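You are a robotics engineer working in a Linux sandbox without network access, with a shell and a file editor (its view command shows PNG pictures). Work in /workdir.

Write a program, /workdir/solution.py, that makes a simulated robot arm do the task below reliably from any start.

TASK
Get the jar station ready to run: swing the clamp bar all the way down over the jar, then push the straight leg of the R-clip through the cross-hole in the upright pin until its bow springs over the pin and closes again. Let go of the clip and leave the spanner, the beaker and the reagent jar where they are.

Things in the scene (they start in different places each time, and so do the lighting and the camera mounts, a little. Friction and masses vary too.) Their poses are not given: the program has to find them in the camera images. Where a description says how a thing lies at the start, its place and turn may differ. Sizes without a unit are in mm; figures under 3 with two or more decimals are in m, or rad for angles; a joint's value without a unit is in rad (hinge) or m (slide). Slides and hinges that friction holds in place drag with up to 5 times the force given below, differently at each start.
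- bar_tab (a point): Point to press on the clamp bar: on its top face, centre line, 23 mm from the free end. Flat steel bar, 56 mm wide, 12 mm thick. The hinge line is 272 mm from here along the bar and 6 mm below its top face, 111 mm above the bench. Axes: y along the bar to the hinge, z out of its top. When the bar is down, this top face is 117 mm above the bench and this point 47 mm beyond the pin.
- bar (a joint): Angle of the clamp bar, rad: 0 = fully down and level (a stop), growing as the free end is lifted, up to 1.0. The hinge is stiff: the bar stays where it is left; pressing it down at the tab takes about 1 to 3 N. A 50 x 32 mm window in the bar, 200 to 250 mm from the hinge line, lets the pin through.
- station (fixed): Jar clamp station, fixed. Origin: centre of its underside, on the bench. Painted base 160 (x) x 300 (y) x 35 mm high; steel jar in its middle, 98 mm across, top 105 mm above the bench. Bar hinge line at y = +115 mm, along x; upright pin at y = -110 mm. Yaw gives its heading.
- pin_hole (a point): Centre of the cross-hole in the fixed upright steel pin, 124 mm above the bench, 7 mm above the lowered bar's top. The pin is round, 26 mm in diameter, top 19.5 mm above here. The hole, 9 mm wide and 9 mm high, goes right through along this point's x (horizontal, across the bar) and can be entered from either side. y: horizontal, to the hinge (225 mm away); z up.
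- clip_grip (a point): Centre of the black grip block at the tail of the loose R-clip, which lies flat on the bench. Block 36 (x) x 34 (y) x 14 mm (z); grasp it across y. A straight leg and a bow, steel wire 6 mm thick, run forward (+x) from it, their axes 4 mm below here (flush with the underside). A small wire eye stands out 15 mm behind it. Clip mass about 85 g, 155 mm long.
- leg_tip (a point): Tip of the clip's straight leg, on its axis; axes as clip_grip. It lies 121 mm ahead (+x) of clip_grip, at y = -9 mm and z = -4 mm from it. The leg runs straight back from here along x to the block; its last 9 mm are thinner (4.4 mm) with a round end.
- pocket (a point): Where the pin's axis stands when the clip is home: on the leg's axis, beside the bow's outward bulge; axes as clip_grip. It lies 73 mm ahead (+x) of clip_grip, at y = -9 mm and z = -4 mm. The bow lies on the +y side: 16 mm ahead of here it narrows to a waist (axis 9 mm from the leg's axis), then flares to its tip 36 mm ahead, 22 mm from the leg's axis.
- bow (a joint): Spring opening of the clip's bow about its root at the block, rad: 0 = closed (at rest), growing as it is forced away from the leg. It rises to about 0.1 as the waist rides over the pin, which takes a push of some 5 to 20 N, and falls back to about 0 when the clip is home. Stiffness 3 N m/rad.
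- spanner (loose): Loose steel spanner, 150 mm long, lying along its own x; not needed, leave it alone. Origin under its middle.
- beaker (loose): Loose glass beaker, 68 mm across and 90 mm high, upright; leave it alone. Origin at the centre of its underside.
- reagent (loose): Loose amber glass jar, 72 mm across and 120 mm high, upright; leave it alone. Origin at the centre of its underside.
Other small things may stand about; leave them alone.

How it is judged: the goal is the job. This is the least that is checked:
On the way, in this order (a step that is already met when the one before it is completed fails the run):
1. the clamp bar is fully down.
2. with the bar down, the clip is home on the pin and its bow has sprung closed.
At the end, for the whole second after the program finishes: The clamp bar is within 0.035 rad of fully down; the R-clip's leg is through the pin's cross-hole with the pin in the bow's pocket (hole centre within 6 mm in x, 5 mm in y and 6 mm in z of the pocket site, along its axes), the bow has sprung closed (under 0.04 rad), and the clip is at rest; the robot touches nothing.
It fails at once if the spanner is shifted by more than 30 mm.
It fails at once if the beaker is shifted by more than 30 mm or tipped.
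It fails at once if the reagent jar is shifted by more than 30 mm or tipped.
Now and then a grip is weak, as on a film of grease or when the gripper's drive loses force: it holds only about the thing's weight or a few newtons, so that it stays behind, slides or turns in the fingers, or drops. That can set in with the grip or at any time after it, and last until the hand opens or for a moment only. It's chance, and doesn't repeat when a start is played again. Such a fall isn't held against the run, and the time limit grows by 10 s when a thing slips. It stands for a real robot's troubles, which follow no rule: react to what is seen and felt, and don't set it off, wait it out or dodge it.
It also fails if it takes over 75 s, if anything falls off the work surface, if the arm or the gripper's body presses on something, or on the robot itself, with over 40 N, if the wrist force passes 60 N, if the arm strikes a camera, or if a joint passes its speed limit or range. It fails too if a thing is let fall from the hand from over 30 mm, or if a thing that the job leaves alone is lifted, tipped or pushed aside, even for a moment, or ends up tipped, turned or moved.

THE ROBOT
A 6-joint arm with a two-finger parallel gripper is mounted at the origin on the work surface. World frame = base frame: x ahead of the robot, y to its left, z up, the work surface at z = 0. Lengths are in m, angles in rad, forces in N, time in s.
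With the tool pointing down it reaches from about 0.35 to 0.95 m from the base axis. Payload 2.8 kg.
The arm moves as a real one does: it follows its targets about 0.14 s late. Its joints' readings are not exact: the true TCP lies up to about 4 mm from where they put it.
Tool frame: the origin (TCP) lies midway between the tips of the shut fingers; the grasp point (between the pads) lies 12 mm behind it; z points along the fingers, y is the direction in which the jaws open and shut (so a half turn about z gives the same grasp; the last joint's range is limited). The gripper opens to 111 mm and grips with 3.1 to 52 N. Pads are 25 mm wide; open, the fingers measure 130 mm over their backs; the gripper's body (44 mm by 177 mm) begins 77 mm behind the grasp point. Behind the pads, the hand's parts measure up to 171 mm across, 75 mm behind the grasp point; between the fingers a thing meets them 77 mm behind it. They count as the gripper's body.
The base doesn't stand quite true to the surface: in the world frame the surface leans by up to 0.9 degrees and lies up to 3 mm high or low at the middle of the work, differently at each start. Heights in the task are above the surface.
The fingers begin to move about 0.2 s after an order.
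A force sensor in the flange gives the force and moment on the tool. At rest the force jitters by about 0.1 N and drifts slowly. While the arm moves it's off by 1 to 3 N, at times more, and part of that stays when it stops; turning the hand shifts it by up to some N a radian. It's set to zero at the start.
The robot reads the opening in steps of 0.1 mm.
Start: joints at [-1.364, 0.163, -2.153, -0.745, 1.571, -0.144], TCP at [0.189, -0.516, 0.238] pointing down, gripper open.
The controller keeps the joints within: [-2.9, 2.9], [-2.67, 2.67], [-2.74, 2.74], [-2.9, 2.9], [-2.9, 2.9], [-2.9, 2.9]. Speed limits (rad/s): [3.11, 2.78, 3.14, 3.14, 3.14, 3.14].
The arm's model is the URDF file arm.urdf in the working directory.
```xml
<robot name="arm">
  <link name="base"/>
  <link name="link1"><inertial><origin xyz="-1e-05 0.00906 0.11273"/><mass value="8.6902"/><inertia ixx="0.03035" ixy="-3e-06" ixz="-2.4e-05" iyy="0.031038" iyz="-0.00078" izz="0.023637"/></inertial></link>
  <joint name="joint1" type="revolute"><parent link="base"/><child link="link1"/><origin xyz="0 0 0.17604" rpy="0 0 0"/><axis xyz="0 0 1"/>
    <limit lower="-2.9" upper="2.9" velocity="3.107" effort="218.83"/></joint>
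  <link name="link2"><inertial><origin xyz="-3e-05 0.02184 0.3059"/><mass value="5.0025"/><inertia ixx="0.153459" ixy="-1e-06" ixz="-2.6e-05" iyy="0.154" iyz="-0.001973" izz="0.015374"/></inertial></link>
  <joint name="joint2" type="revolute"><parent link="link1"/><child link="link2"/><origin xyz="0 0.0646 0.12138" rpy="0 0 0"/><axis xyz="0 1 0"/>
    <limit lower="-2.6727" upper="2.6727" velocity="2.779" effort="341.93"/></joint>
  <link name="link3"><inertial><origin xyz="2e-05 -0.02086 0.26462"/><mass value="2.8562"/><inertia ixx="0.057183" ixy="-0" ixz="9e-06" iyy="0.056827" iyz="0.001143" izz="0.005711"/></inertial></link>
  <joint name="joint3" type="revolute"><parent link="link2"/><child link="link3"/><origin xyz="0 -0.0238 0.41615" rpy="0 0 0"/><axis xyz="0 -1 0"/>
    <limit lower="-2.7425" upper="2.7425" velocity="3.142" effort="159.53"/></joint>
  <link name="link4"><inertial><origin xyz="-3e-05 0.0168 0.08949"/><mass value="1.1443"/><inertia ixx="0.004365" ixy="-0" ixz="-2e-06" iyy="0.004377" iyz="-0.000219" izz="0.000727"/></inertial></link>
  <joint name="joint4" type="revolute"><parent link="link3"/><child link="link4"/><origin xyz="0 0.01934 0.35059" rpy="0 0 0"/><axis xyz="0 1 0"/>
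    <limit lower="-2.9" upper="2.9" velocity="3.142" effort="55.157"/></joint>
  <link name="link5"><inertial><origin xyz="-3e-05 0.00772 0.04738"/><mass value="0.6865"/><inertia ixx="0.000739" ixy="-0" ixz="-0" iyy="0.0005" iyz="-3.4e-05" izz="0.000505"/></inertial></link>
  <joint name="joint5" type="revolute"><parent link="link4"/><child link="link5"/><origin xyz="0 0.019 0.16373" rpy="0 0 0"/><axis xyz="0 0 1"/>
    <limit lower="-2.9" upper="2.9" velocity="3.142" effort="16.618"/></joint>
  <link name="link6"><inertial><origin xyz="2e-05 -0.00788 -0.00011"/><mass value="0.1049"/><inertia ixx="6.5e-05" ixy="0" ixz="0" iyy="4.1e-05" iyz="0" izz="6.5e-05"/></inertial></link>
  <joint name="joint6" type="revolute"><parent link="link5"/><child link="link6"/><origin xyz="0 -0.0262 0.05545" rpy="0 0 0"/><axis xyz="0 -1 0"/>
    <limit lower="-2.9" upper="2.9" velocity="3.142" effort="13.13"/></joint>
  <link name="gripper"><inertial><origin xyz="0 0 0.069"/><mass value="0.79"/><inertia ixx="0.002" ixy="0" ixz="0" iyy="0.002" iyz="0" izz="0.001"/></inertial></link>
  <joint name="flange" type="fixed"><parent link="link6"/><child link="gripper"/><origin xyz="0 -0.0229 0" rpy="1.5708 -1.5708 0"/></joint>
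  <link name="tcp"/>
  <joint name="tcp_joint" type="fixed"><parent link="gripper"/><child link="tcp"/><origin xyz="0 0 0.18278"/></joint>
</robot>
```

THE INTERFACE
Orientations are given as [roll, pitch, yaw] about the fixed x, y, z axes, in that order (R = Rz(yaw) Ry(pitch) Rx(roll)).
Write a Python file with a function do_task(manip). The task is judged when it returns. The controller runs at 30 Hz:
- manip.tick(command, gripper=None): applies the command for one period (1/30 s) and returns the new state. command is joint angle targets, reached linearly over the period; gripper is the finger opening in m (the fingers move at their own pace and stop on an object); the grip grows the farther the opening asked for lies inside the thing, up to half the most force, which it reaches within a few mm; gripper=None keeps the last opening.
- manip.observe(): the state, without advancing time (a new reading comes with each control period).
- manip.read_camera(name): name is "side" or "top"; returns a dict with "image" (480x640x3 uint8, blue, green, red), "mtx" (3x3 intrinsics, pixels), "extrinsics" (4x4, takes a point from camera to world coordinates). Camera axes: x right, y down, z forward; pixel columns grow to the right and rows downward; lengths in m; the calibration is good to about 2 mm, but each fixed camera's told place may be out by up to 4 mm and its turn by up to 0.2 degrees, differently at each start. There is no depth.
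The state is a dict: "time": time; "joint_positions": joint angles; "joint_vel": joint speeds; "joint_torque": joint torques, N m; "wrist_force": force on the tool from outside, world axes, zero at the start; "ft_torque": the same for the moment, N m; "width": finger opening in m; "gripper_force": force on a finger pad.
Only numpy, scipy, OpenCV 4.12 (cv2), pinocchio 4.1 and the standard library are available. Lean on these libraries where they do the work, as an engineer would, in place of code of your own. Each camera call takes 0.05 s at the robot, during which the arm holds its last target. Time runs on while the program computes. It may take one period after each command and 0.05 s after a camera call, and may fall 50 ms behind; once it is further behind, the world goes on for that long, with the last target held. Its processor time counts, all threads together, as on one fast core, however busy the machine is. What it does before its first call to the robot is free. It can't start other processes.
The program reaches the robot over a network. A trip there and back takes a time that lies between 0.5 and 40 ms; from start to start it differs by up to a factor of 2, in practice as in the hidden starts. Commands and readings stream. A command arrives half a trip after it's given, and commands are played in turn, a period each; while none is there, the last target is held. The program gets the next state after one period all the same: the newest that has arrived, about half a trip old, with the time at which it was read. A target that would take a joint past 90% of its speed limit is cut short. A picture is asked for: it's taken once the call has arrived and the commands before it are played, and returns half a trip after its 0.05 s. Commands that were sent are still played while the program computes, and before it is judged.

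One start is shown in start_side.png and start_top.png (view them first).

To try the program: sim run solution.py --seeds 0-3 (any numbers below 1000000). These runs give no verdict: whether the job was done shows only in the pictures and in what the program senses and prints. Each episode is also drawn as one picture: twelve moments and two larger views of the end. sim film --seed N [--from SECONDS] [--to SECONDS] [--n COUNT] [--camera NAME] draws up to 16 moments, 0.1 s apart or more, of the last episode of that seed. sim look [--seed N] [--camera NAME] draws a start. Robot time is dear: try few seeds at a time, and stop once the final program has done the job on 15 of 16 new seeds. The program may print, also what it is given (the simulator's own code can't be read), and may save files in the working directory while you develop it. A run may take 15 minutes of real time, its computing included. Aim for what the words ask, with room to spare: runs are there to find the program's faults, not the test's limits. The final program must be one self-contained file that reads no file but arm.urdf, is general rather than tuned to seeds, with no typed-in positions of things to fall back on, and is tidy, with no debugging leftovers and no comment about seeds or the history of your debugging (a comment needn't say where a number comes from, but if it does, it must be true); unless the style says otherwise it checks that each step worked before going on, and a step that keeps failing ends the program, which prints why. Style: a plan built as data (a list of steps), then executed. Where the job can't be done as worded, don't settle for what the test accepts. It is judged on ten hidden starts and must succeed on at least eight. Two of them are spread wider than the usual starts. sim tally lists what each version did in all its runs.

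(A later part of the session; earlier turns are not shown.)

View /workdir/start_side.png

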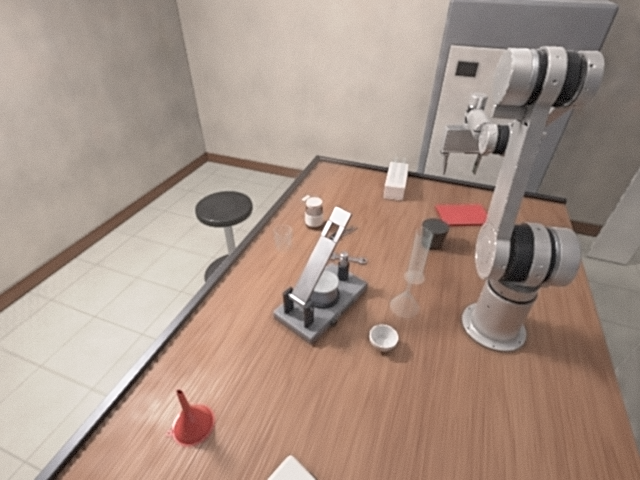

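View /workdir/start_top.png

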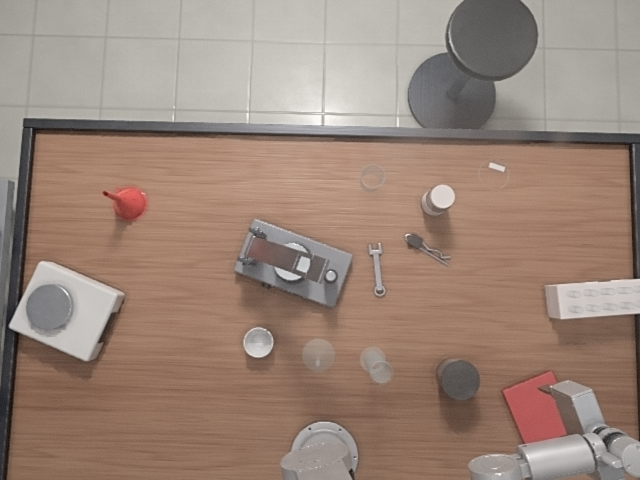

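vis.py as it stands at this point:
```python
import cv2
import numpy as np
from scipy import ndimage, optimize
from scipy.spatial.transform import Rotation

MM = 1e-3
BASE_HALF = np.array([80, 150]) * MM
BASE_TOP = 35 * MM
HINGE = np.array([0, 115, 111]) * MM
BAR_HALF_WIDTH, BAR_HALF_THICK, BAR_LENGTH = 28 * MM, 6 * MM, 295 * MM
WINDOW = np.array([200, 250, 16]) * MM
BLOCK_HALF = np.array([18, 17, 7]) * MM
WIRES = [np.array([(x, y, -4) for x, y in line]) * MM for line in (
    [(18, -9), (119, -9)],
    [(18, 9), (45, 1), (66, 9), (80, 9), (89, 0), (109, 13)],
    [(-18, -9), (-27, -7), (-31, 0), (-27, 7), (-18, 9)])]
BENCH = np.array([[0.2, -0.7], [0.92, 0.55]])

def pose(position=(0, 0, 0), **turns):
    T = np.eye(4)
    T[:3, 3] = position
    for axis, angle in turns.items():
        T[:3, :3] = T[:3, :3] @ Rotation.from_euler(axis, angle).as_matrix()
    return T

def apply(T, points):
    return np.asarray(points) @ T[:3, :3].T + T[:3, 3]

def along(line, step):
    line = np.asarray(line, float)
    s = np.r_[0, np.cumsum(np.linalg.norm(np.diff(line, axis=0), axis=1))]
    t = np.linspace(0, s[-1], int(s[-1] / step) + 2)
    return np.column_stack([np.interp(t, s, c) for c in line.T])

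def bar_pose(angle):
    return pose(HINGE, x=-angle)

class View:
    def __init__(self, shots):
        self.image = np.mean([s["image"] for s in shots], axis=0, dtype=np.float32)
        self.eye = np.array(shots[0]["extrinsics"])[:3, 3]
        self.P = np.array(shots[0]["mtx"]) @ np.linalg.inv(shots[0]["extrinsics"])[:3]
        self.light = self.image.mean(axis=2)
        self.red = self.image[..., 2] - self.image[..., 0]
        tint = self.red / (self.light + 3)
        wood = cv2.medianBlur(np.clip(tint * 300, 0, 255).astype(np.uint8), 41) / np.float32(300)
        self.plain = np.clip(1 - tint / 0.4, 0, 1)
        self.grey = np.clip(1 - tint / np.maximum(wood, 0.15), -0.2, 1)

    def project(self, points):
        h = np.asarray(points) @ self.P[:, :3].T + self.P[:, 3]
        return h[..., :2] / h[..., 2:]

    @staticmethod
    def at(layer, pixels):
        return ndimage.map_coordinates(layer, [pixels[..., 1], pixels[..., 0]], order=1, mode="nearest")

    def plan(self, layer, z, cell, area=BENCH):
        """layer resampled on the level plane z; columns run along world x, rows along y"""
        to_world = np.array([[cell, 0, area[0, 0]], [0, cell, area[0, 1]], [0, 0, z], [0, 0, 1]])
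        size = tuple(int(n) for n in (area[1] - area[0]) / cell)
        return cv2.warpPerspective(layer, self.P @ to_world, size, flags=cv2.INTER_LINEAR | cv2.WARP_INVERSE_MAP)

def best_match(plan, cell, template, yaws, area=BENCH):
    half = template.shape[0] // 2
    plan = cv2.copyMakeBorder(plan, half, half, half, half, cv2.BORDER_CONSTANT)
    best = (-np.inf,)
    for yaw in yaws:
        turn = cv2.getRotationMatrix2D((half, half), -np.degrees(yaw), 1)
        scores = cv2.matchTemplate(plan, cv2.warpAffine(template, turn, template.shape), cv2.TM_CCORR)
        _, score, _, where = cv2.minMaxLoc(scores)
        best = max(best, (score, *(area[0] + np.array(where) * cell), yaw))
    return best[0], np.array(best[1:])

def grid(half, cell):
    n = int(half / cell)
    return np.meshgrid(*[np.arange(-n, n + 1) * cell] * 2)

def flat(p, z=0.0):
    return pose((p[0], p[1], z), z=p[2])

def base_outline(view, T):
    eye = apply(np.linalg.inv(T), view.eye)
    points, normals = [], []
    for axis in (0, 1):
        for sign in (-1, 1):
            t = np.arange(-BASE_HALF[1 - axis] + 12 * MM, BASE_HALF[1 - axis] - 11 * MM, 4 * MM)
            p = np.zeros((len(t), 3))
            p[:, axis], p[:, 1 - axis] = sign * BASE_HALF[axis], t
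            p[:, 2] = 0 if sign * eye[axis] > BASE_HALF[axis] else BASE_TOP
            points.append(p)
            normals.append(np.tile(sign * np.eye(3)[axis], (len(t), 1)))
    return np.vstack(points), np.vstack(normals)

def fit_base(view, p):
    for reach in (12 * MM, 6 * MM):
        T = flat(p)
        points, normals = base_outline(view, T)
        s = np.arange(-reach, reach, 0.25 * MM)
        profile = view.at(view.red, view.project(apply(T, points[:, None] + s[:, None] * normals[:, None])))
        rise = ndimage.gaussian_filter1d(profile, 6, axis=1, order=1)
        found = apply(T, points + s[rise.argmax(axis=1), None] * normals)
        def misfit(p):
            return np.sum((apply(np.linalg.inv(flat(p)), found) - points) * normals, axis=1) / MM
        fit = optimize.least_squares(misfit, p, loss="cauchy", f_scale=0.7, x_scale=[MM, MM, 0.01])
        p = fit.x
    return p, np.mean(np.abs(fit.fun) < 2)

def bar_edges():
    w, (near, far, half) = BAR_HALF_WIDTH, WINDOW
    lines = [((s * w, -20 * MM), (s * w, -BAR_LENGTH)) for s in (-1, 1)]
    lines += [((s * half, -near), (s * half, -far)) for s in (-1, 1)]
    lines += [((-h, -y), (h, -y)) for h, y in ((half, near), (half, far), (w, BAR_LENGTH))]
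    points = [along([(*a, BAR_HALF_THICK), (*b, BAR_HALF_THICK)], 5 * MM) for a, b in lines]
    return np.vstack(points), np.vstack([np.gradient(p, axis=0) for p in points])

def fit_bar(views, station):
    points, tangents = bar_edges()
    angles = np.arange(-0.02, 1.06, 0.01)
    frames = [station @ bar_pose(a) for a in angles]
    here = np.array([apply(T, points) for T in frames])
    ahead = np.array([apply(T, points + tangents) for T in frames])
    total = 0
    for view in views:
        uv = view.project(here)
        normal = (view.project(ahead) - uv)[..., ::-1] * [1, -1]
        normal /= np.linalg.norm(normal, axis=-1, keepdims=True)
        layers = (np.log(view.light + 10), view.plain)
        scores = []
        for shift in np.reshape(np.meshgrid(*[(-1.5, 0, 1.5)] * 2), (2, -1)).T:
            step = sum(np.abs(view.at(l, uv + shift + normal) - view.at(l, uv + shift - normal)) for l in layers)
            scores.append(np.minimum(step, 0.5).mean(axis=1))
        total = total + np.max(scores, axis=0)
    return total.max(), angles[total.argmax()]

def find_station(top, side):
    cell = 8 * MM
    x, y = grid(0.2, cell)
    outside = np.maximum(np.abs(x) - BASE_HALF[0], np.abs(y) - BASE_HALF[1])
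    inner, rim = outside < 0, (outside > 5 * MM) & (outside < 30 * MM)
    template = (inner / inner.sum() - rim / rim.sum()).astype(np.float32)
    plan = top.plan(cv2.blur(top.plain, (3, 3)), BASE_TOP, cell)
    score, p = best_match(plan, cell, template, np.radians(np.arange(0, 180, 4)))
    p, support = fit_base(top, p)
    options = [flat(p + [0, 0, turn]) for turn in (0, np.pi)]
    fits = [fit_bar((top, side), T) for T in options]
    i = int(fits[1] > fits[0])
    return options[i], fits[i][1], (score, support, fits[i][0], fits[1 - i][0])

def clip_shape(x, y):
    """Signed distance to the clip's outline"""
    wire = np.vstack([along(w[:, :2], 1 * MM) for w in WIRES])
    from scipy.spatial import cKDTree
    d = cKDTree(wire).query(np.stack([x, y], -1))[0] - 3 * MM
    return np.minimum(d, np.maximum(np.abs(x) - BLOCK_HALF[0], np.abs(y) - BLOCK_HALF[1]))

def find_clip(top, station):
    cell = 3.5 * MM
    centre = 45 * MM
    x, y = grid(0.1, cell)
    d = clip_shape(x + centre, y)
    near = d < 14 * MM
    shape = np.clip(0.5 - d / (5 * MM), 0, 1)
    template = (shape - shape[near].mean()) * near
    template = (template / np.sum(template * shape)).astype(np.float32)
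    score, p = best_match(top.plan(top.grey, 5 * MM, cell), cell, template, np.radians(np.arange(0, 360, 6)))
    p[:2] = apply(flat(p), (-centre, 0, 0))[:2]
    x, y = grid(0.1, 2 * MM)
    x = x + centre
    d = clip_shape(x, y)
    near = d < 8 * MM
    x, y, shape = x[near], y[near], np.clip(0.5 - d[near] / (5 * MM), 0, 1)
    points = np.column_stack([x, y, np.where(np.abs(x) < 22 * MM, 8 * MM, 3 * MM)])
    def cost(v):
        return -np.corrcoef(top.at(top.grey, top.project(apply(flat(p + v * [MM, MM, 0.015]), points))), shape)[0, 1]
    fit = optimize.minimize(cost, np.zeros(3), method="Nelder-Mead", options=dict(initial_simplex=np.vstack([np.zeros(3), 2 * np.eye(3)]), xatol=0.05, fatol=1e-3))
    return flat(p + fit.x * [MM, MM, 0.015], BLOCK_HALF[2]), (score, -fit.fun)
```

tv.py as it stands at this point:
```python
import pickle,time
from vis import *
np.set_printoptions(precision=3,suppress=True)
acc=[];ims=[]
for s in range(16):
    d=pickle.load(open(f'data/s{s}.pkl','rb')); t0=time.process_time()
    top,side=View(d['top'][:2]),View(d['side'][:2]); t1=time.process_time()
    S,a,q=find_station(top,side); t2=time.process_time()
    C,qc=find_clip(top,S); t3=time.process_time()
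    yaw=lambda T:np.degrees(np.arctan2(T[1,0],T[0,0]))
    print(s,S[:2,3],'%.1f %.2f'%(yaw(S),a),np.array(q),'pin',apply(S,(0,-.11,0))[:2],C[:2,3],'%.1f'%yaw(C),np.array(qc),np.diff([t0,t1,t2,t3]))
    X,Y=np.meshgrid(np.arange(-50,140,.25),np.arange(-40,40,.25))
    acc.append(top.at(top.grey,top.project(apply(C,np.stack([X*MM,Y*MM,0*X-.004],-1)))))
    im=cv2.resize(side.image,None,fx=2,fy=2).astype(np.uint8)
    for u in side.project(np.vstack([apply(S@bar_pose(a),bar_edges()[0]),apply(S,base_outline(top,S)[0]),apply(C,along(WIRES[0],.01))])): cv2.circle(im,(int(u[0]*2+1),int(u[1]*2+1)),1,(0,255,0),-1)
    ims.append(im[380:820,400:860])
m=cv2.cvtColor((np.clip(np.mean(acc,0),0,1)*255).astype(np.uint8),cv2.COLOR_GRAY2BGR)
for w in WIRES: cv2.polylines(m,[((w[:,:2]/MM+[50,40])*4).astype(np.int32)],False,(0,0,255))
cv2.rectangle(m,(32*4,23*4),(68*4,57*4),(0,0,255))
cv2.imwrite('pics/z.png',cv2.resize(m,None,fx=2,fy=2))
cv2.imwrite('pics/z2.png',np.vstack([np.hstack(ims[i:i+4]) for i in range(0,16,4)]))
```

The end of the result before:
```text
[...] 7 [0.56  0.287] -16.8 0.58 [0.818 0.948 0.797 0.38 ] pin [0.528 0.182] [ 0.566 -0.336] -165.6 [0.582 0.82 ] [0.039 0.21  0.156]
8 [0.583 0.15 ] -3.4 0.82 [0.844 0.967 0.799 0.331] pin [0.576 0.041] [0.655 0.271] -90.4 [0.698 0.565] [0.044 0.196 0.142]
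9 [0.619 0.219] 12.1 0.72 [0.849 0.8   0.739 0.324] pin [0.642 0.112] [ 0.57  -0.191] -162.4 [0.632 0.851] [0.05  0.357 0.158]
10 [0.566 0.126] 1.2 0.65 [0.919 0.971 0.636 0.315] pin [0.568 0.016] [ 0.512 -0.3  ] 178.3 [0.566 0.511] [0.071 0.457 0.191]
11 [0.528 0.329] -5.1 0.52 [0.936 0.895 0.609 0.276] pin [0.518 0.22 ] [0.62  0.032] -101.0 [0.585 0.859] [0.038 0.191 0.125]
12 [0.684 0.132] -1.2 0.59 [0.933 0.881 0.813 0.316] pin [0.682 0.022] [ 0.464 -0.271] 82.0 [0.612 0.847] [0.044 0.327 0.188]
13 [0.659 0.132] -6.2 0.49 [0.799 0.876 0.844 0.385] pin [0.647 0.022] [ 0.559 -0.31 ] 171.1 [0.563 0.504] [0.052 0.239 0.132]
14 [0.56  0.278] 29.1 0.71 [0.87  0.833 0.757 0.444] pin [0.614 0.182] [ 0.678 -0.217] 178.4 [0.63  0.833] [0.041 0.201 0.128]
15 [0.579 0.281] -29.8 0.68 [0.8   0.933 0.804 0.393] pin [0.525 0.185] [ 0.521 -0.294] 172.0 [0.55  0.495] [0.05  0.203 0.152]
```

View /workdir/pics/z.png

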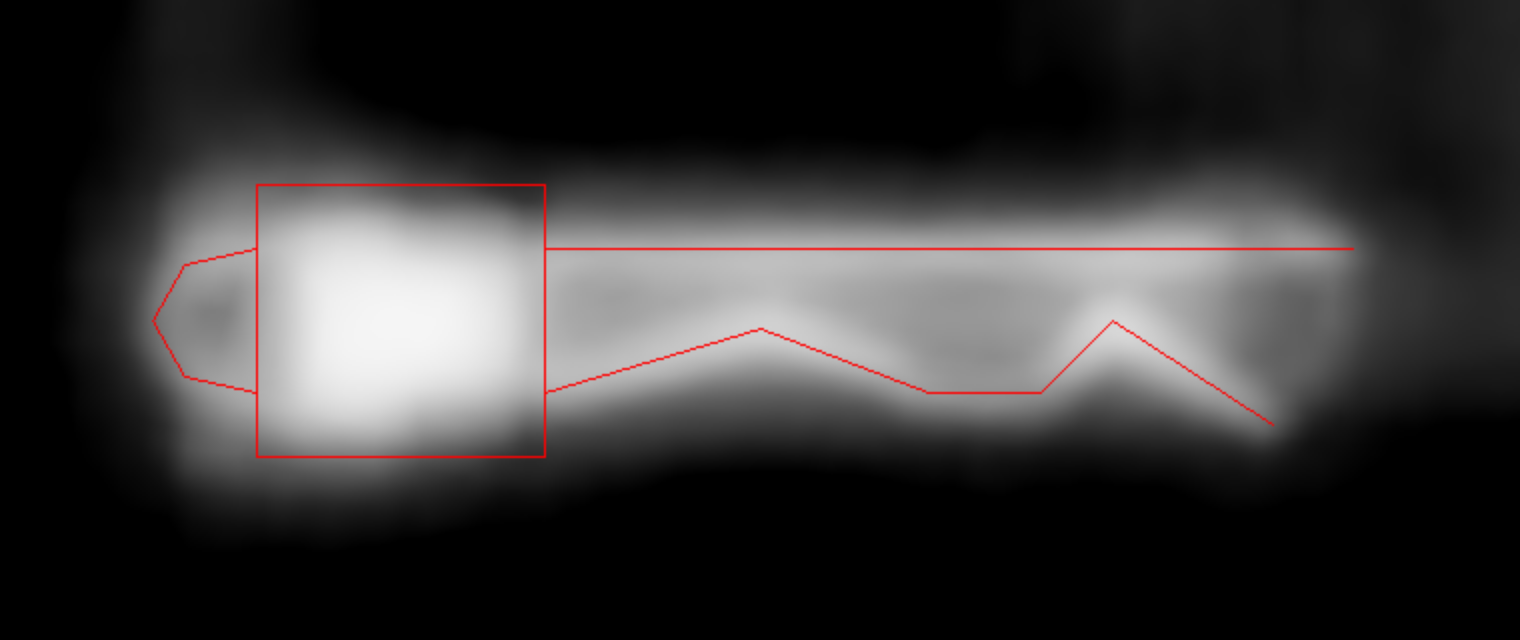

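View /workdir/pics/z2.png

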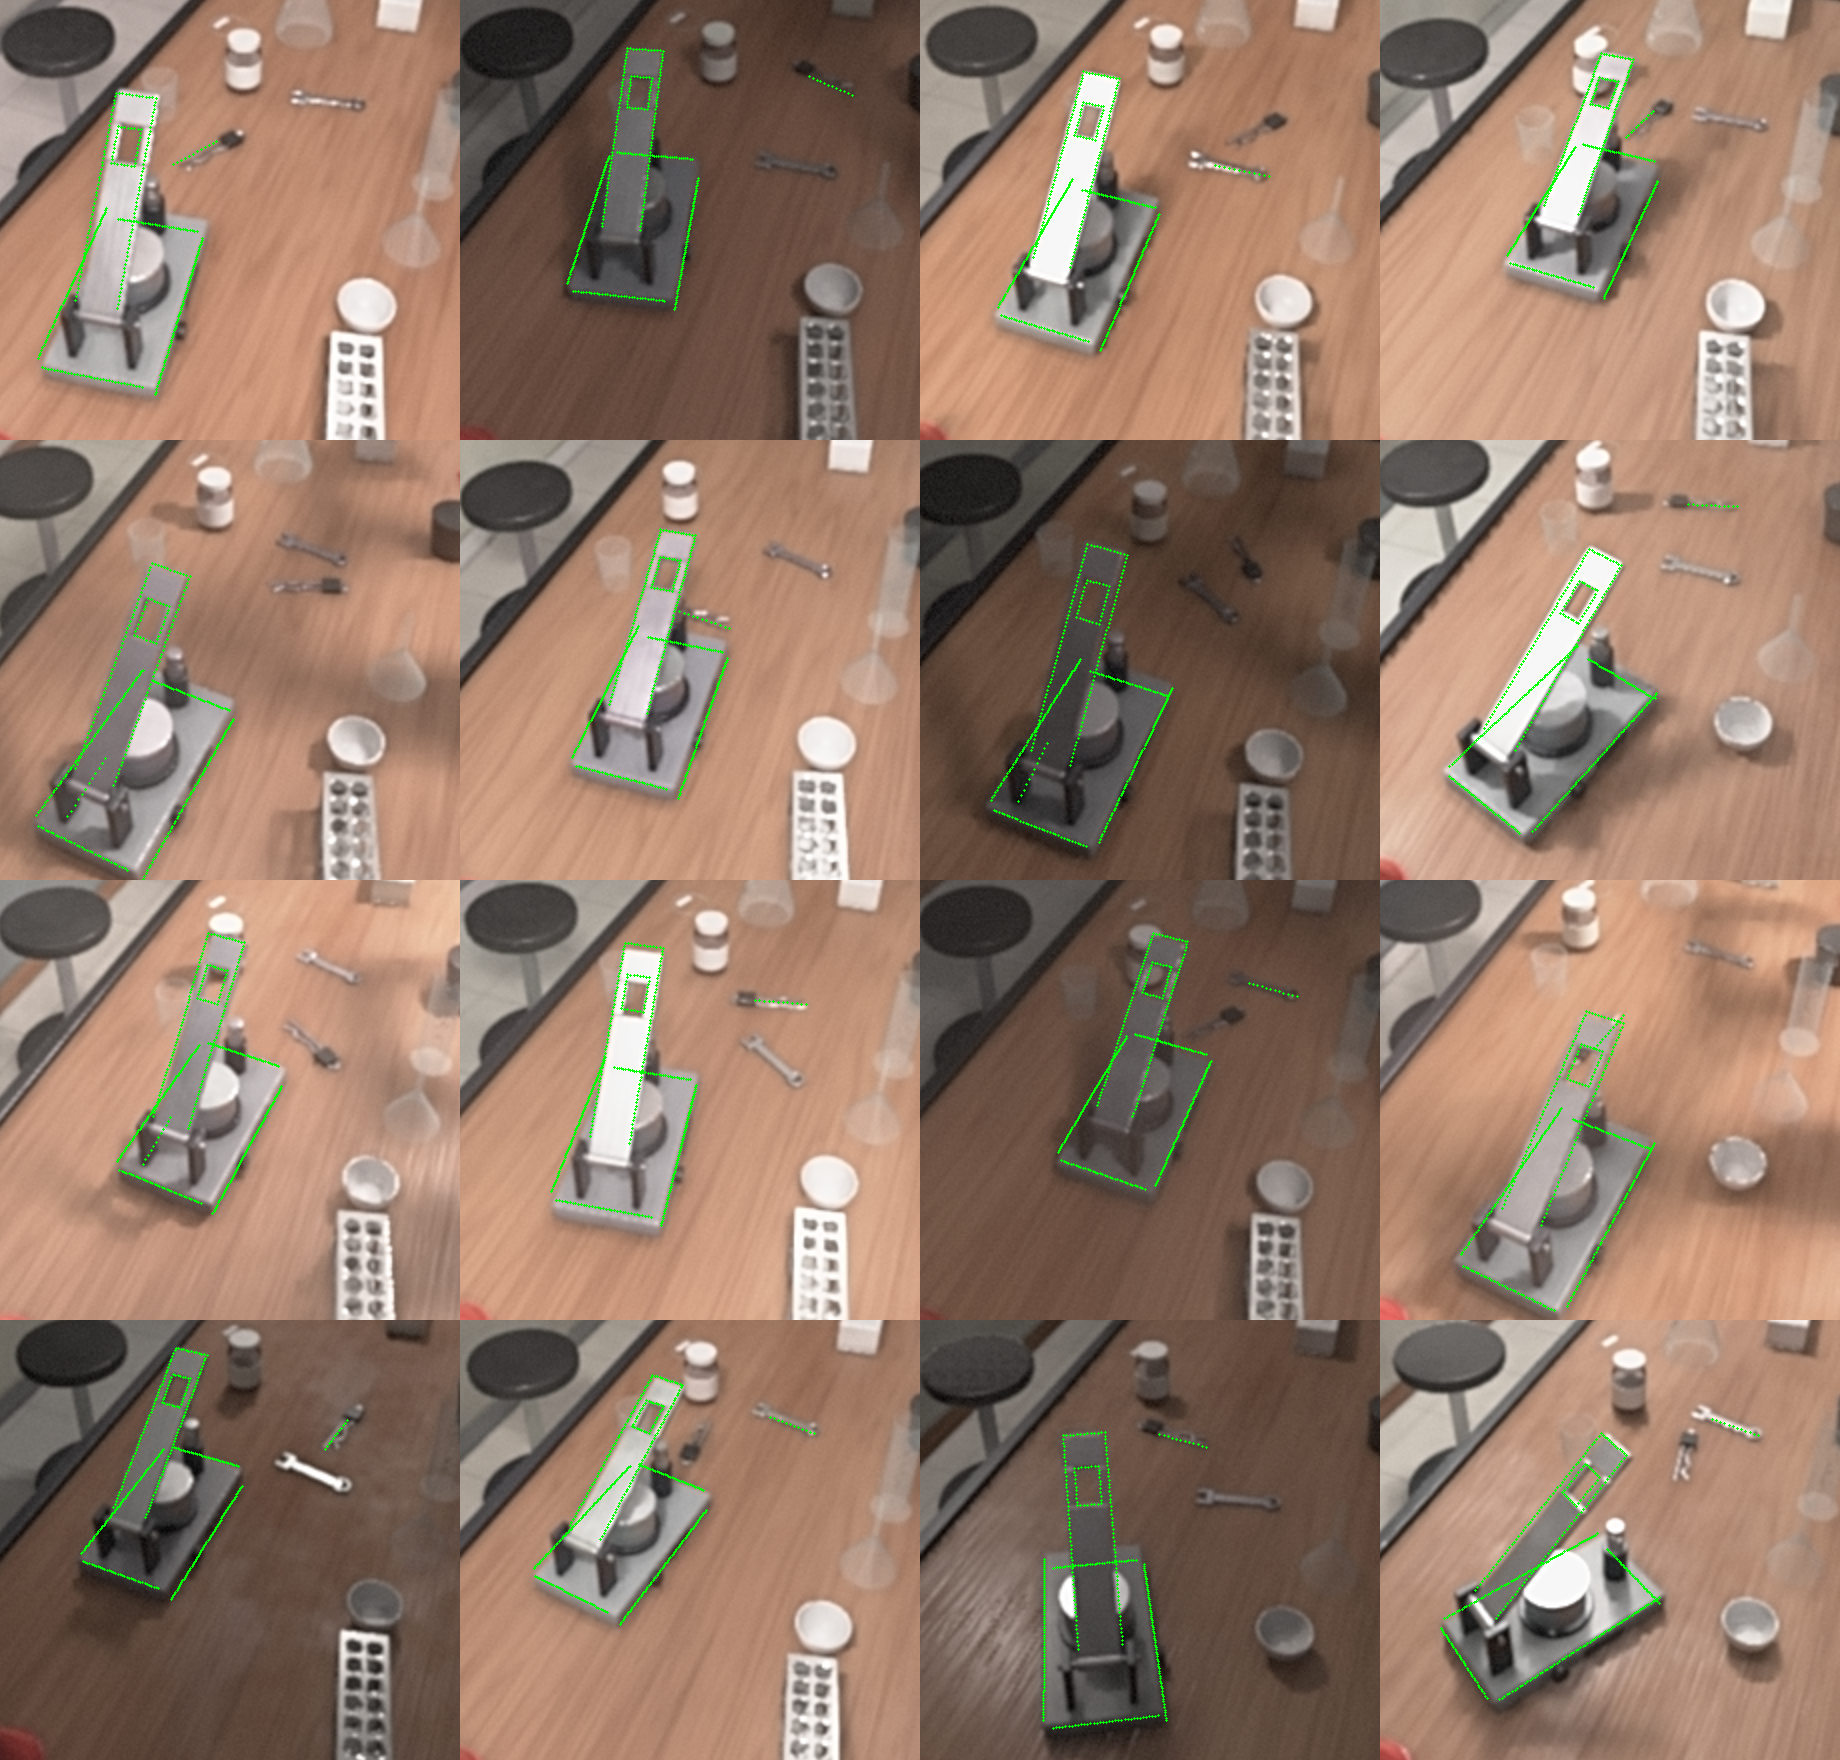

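```bash
cd /workdir; python3 - <<'E'
s=open('vis.py').read()
s=s[:s.index('def best_match')]+'''def matches(plan, cell, template, yaws, count):
    half = template.shape[0] // 2
    plan = cv2.copyMakeBorder(plan, half, half, half, half, cv2.BORDER_CONSTANT)
    scores = np.array([cv2.matchTemplate(plan, cv2.warpAffine(template, cv2.getRotationMatrix2D((half, half), -np.degrees(yaw), 1), template.shape), cv2.TM_CCORR) for yaw in yaws])
    found = []
    for _ in range(count):
        k, row, col = np.unravel_index(scores.argmax(), scores.shape)
        found.append(np.array([*(BENCH[0] + np.array([col, row]) * cell), yaws[k]]))
        scores[np.cos(yaws - yaws[k]) > 0.8, max(row - 10, 0):row + 11, max(col - 10, 0):col + 11] = -np.inf
    return found

'''+s[s.index('def grid'):s.index('def find_clip')]+'''def find_clip(top, station):
    cell = 4 * MM
    centre = 45 * MM
    x, y = grid(0.1, cell)
    d = clip_shape(x + centre, y)
    near = d < 14 * MM
    shape = ndimage.gaussian_filter(np.clip(0.5 - d / cell, 0, 1), 0.6)
    template = ((shape - shape[near].mean()) * near).astype(np.float32)
    guesses = matches(top.plan(top.grey, 5 * MM, cell), cell, template, np.radians(np.arange(0, 360, 8)), 12)
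    x, y = grid(0.1, 2 * MM)
    x = x + centre
    d = clip_shape(x, y)
    near = d < 10 * MM
    shape = ndimage.gaussian_filter(np.clip(0.5 - d / (2 * MM), 0, 1), 1.3)[near]
    x, y = x[near], y[near]
    points = np.column_stack([x - centre, y, np.where(np.abs(x) < 22 * MM, 8 * MM, 3 * MM)])
    def cost(v, p):
        return -np.corrcoef(top.at(top.grey, top.project(apply(flat(p + v * [MM, MM, 0.015]), points))), shape)[0, 1]
    res=[]
    for p in sorted(guesses,key=lambda p:cost(np.zeros(3),p))[:4]:
        fit = optimize.minimize(cost, np.zeros(3), args=(p,), method="Nelder-Mead", options=dict(initial_simplex=np.vstack([np.zeros(3), 2 * np.eye(3)]), xatol=0.1, fatol=1e-3))
        res.append((-fit.fun,flat(p + fit.x * [MM, MM, 0.015], BLOCK_HALF[2])@pose((-centre,0,0))))
    res.sort(key=lambda r:-r[0])
    return res[0][1], [r[0] for r in res]
'''
s=s.replace("score, p = best_match(plan, cell, template, np.radians(np.arange(0, 180, 4)))","p, = matches(plan, cell, template, np.radians(np.arange(0, 180, 4)), 1)").replace("(score, support,","(support,")
open('vis.py','w').write(s)
s=open('tv.py').read()
s=s.replace("acc.append(top.at(top.grey,top.project(apply(C,np.stack([X*MM,Y*MM,0*X-.004],-1)))))","uv=top.project(apply(C,np.stack([X*MM,Y*MM,0*X-.004],-1))); l=top.at(top.light,uv); acc.append(np.vstack([top.at(top.grey,uv),l/np.median(l)*1.2-.7]))")
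s=s.replace("for w in WIRES: cv2.polylines(m,[((w[:,:2]/MM+[50,40])*4).astype(np.int32)],False,(0,0,255))","for o in (40,120):\n  for w in WIRES: cv2.polylines(m,[((w[:,:2]/MM+[50,o])*4).astype(np.int32)],False,(0,0,255))")
open('tv.py','w').write(s)
E
python3 tv.py
```

View /workdir/pics/z.png

```text
0 [0.638 0.288] 11.2 0.70 [0.762 0.697 0.292] pin [0.659 0.18 ] [ 0.642 -0.097] 61.7 [0.907 0.626 0.597 0.585] [0.049 0.225 0.231]
1 [0.631 0.16 ] 13.3 0.59 [0.957 0.707 0.321] pin [0.657 0.053] [ 0.486 -0.368] 161.8 [0.909 0.62  0.6   0.508] [0.077 0.406 0.223]
2 [0.63  0.217] 4.3 0.69 [0.89  0.785 0.274] pin [0.638 0.107] [ 0.438 -0.245] 58.4 [0.88  0.61  0.597 0.504] [0.063 0.379 0.498]
3 [0.583 0.087] 1.9 0.45 [0.843 0.799 0.359] pin [ 0.587 -0.023] [ 0.571 -0.26 ] 77.9 [0.897 0.602 0.592 0.509] [0.066 0.395 0.246]
4 [0.59  0.315] -5.0 0.69 [0.9   0.733 0.277] pin [0.58  0.206] [ 0.423 -0.16 ] 18.8 [0.895 0.619 0.615 0.59 ] [0.066 0.351 0.276]
5 [0.578 0.192] 4.4 0.48 [0.852 0.874 0.386] pin [0.586 0.082] [ 0.645 -0.04 ] 173.7 [0.908 0.62  0.593 0.508] [0.061 0.396 0.188]
6 [0.567 0.263] 0.4 0.85 [0.933 0.802 0.302] pin [0.567 0.153] [0.63  0.391] -84.6 [0.654 0.654 0.625 0.592] [0.04  0.205 0.16 ]
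7 [0.56  0.287] -16.8 0.58 [0.948 0.797 0.38 ] pin [0.528 0.182] [ 0.566 -0.336] -165.7 [0.898 0.602 0.596 0.476] [0.037 0.231 0.174]
8 [0.583 0.15 ] -3.4 0.82 [0.967 0.799 0.331] pin [0.576 0.041] [ 0.443 -0.071] -34.8 [0.894 0.648 0.618 0.615] [0.038 0.19  0.133]
9 [0.619 0.219] 12.1 0.72 [0.8   0.739 0.324] pin [0.642 0.112] [ 0.57  -0.191] -162.4 [0.91  0.622 0.587 0.514] [0.037 0.188 0.125]
10 [0.566 0.126] 1.2 0.65 [0.971 0.636 0.315] pin [0.568 0.016] [ 0.498 -0.182] 56.8 [0.882 0.637 0.585 0.508] [0.038 0.174 0.137]
11 [0.528 0.329] -5.1 0.52 [0.895 0.609 0.276] pin [0.518 0.22 ] [0.62  0.032] -101.0 [0.915 0.606 0.593 0.543] [0.054 0.34  0.21 ]
12 [0.684 0.132] -1.2 0.59 [0.881 0.813 0.316] pin [0.682 0.022] [ 0.464 -0.271] 82.1 [0.915 0.608 0.584 0.53 ] [0.057 0.353 0.218]
13 [0.659 0.132] -6.2 0.49 [0.876 0.844 0.385] pin [0.647 0.022] [ 0.558 -0.309] 171.0 [0.623 0.607 0.516 0.506] [0.055 0.332 0.222]
14 [0.56  0.278] 29.1 0.71 [0.833 0.757 0.444] pin [0.614 0.182] [ 0.678 -0.217] 178.5 [0.9   0.614 0.591 0.487] [0.054 0.348 0.216]
15 [0.579 0.281] -29.8 0.68 [0.933 0.804 0.393] pin [0.525 0.185] [ 0.531 -0.204] 99.8 [0.907 0.617 0.588 0.512] [0.053 0.248 0.126]
```

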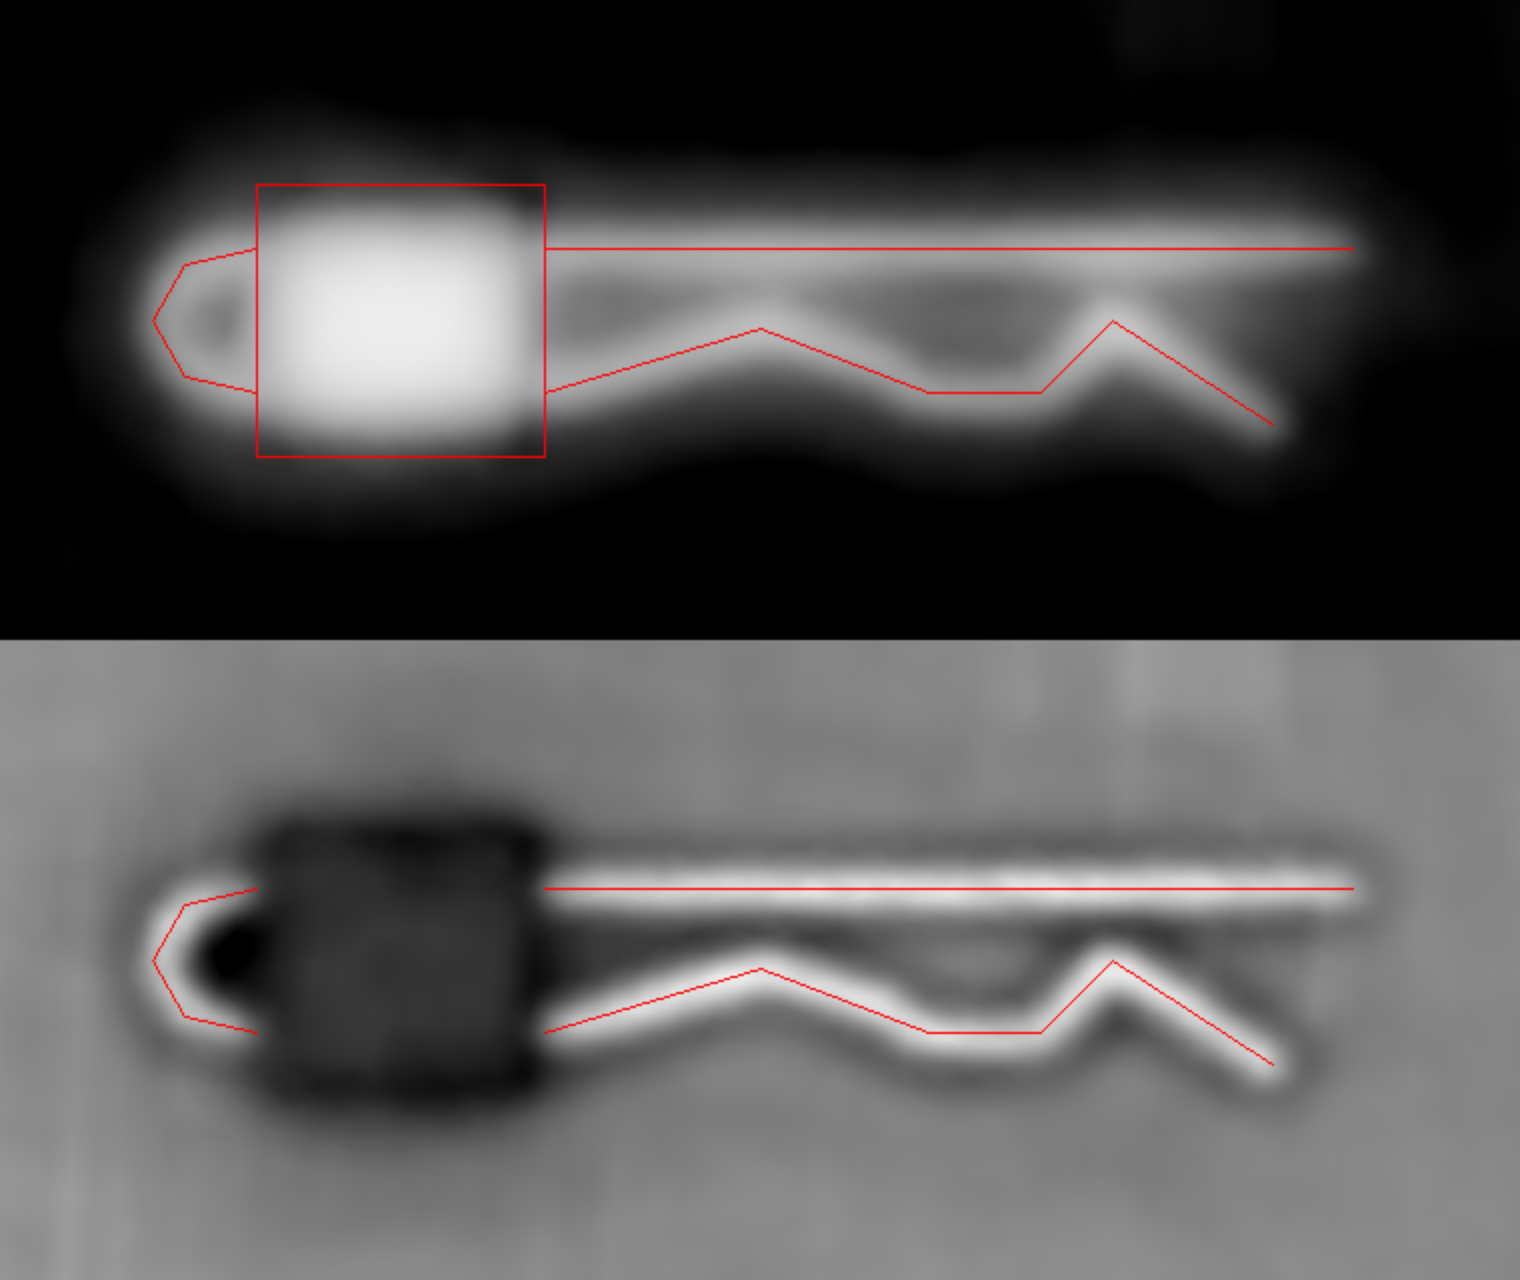

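```bash
cd /workdir; python3 - <<'E'
s=open('vis.py').read()
a=s.index("        wood = cv2.medianBlur"); b=s.index("    def project")
s=s[:a]+'''        self.tint = tint
        self.plain = np.clip(1 - tint / 0.4, 0, 1)

    def greyness(self, size):
        tint = cv2.GaussianBlur(np.clip(self.tint, 0, 0.6), (0, 0), 1.5)
        wood = cv2.blur(cv2.morphologyEx(tint, cv2.MORPH_CLOSE, np.ones((size, size), np.uint8)), (5, 5))
        return np.clip((wood - self.tint) / np.maximum(wood, 0.2), 0, 1)

'''+s[b:]
s=s.replace("    cell = 4 * MM\n","    top.grey = top.greyness(19)\n    cell = 4 * MM\n").replace("360, 8)), 12)","360, 8)), 24)")
s+='''
def height_map(top, side, cell=5 * MM):
    masks = []
    for view in (top, side):
        tint = cv2.GaussianBlur(view.tint, (0, 0), 1.0)
        thing = (view.greyness(61) > 0.27) | (tint < 0.12) | (tint > 0.7)
        thing = cv2.morphologyEx(thing.astype(np.uint8), cv2.MORPH_OPEN, np.ones((2, 2), np.uint8))
        thing = cv2.morphologyEx(thing, cv2.MORPH_CLOSE, np.ones((7, 7), np.uint8))
        masks.append(thing.astype(np.float32))
    levels = np.arange(0.0, 0.32, 0.01)
    solid = np.array([np.minimum(*[v.plan(m, z, cell) for v, m in zip((top, side), masks)]) > 0.5 for z in levels])
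    share = np.cumsum(solid, axis=0) / np.arange(1, len(levels) + 1)[:, None, None]
    return np.max((solid & (share > 0.7)) * levels[:, None, None], axis=0), masks
'''
open('vis.py','w').write(s)
E
python3 tv.py; cat > th.py <<'E'
import pickle,time
from vis import *
ims=[]
for s in (0,1,5,6,8,12,13,14):
    d=pickle.load(open(f'data/s{s}.pkl','rb'))
    top,side=View(d['top'][:2]),View(d['side'][:2]); t=time.process_time()
    H,m=height_map(top,side); print(time.process_time()-t)
    h=cv2.applyColorMap((H.T[::-1,::-1]/.32*255).astype(np.uint8),cv2.COLORMAP_TURBO)
    h=cv2.resize(h,(640,370),interpolation=0)
    mm=[cv2.cvtColor((x[110:]*255).astype(np.uint8),8) for x in m]
    ims.append(cv2.resize(np.hstack(mm+[h]),None,fx=.52,fy=.52,interpolation=cv2.INTER_AREA))
cv2.imwrite('pics/z.png',np.hstack([np.vstack(ims[:4]),np.vstack(ims[4:])]))
E
python3 th.py
```

View /workdir/pics/z.png

```text
0 [0.638 0.288] 11.2 0.70 [0.762 0.697 0.292] pin [0.659 0.18 ] [ 0.642 -0.097] 61.7 [0.911 0.674 0.646 0.624] [0.029 0.204 0.229]
1 [0.631 0.16 ] 13.3 0.59 [0.957 0.707 0.321] pin [0.657 0.053] [ 0.486 -0.368] 161.9 [0.907 0.65  0.62  0.615] [0.036 0.341 0.188]
2 [0.63  0.217] 4.3 0.69 [0.89  0.785 0.274] pin [0.638 0.107] [ 0.438 -0.245] 58.4 [0.88  0.671 0.666 0.64 ] [0.022 0.179 0.26 ]
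3 [0.583 0.087] 1.9 0.45 [0.843 0.799 0.359] pin [ 0.587 -0.023] [ 0.571 -0.26 ] 77.8 [0.897 0.658 0.65  0.64 ] [0.027 0.224 0.164]
4 [0.59  0.315] -5.0 0.69 [0.9   0.733 0.277] pin [0.58  0.206] [ 0.423 -0.16 ] 18.9 [0.895 0.756 0.656 0.6  ] [0.022 0.208 0.157]
5 [0.578 0.192] 4.4 0.48 [0.852 0.874 0.386] pin [0.586 0.082] [ 0.645 -0.04 ] 173.6 [0.912 0.636 0.621 0.611] [0.023 0.215 0.182]
6 [0.567 0.263] 0.4 0.85 [0.933 0.802 0.302] pin [0.567 0.153] [ 0.453 -0.241] -54.2 [0.901 0.656 0.649 0.626] [0.022 0.182 0.144]
7 [0.56  0.287] -16.8 0.58 [0.948 0.797 0.38 ] pin [0.528 0.182] [ 0.566 -0.336] -165.6 [0.897 0.649 0.599 0.599] [0.021 0.184 0.144]
8 [0.583 0.15 ] -3.4 0.82 [0.967 0.799 0.331] pin [0.576 0.041] [ 0.443 -0.071] -34.8 [0.892 0.685 0.652 0.647] [0.023 0.182 0.159]
9 [0.619 0.219] 12.1 0.72 [0.8   0.739 0.324] pin [0.642 0.112] [ 0.57  -0.191] -162.4 [0.911 0.635 0.618 0.587] [0.022 0.181 0.146]
10 [0.566 0.126] 1.2 0.65 [0.971 0.636 0.315] pin [0.568 0.016] [ 0.498 -0.182] 56.9 [0.883 0.676 0.656 0.639] [0.027 0.283 0.189]
11 [0.528 0.329] -5.1 0.52 [0.895 0.609 0.276] pin [0.518 0.22 ] [0.62  0.032] -101.1 [0.914 0.663 0.652 0.593] [0.021 0.181 0.155]
12 [0.684 0.132] -1.2 0.59 [0.881 0.813 0.316] pin [0.682 0.022] [ 0.464 -0.271] 82.3 [0.915 0.641 0.612 0.596] [0.021 0.194 0.14 ]
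13 [0.659 0.132] -6.2 0.49 [0.876 0.844 0.385] pin [0.647 0.022] [ 0.656 -0.124] -84.8 [0.888 0.623 0.608 0.567] [0.022 0.18  0.141]
14 [0.56  0.278] 29.1 0.71 [0.833 0.757 0.444] pin [0.614 0.182] [ 0.679 -0.217] 178.4 [0.904 0.663 0.64  0.596] [0.022 0.193 0.15 ]
15 [0.579 0.281] -29.8 0.68 [0.933 0.804 0.393] pin [0.525 0.185] [ 0.531 -0.204] 99.8 [0.909 0.663 0.644 0.612] [0.021 0.181 0.135]
0.06769444700000005
0.05713955599999987
0.07862227700000002
0.055298447000000195
0.05768339099999986
0.056538261999999895
0.05639735899999998
0.05649317799999998
```

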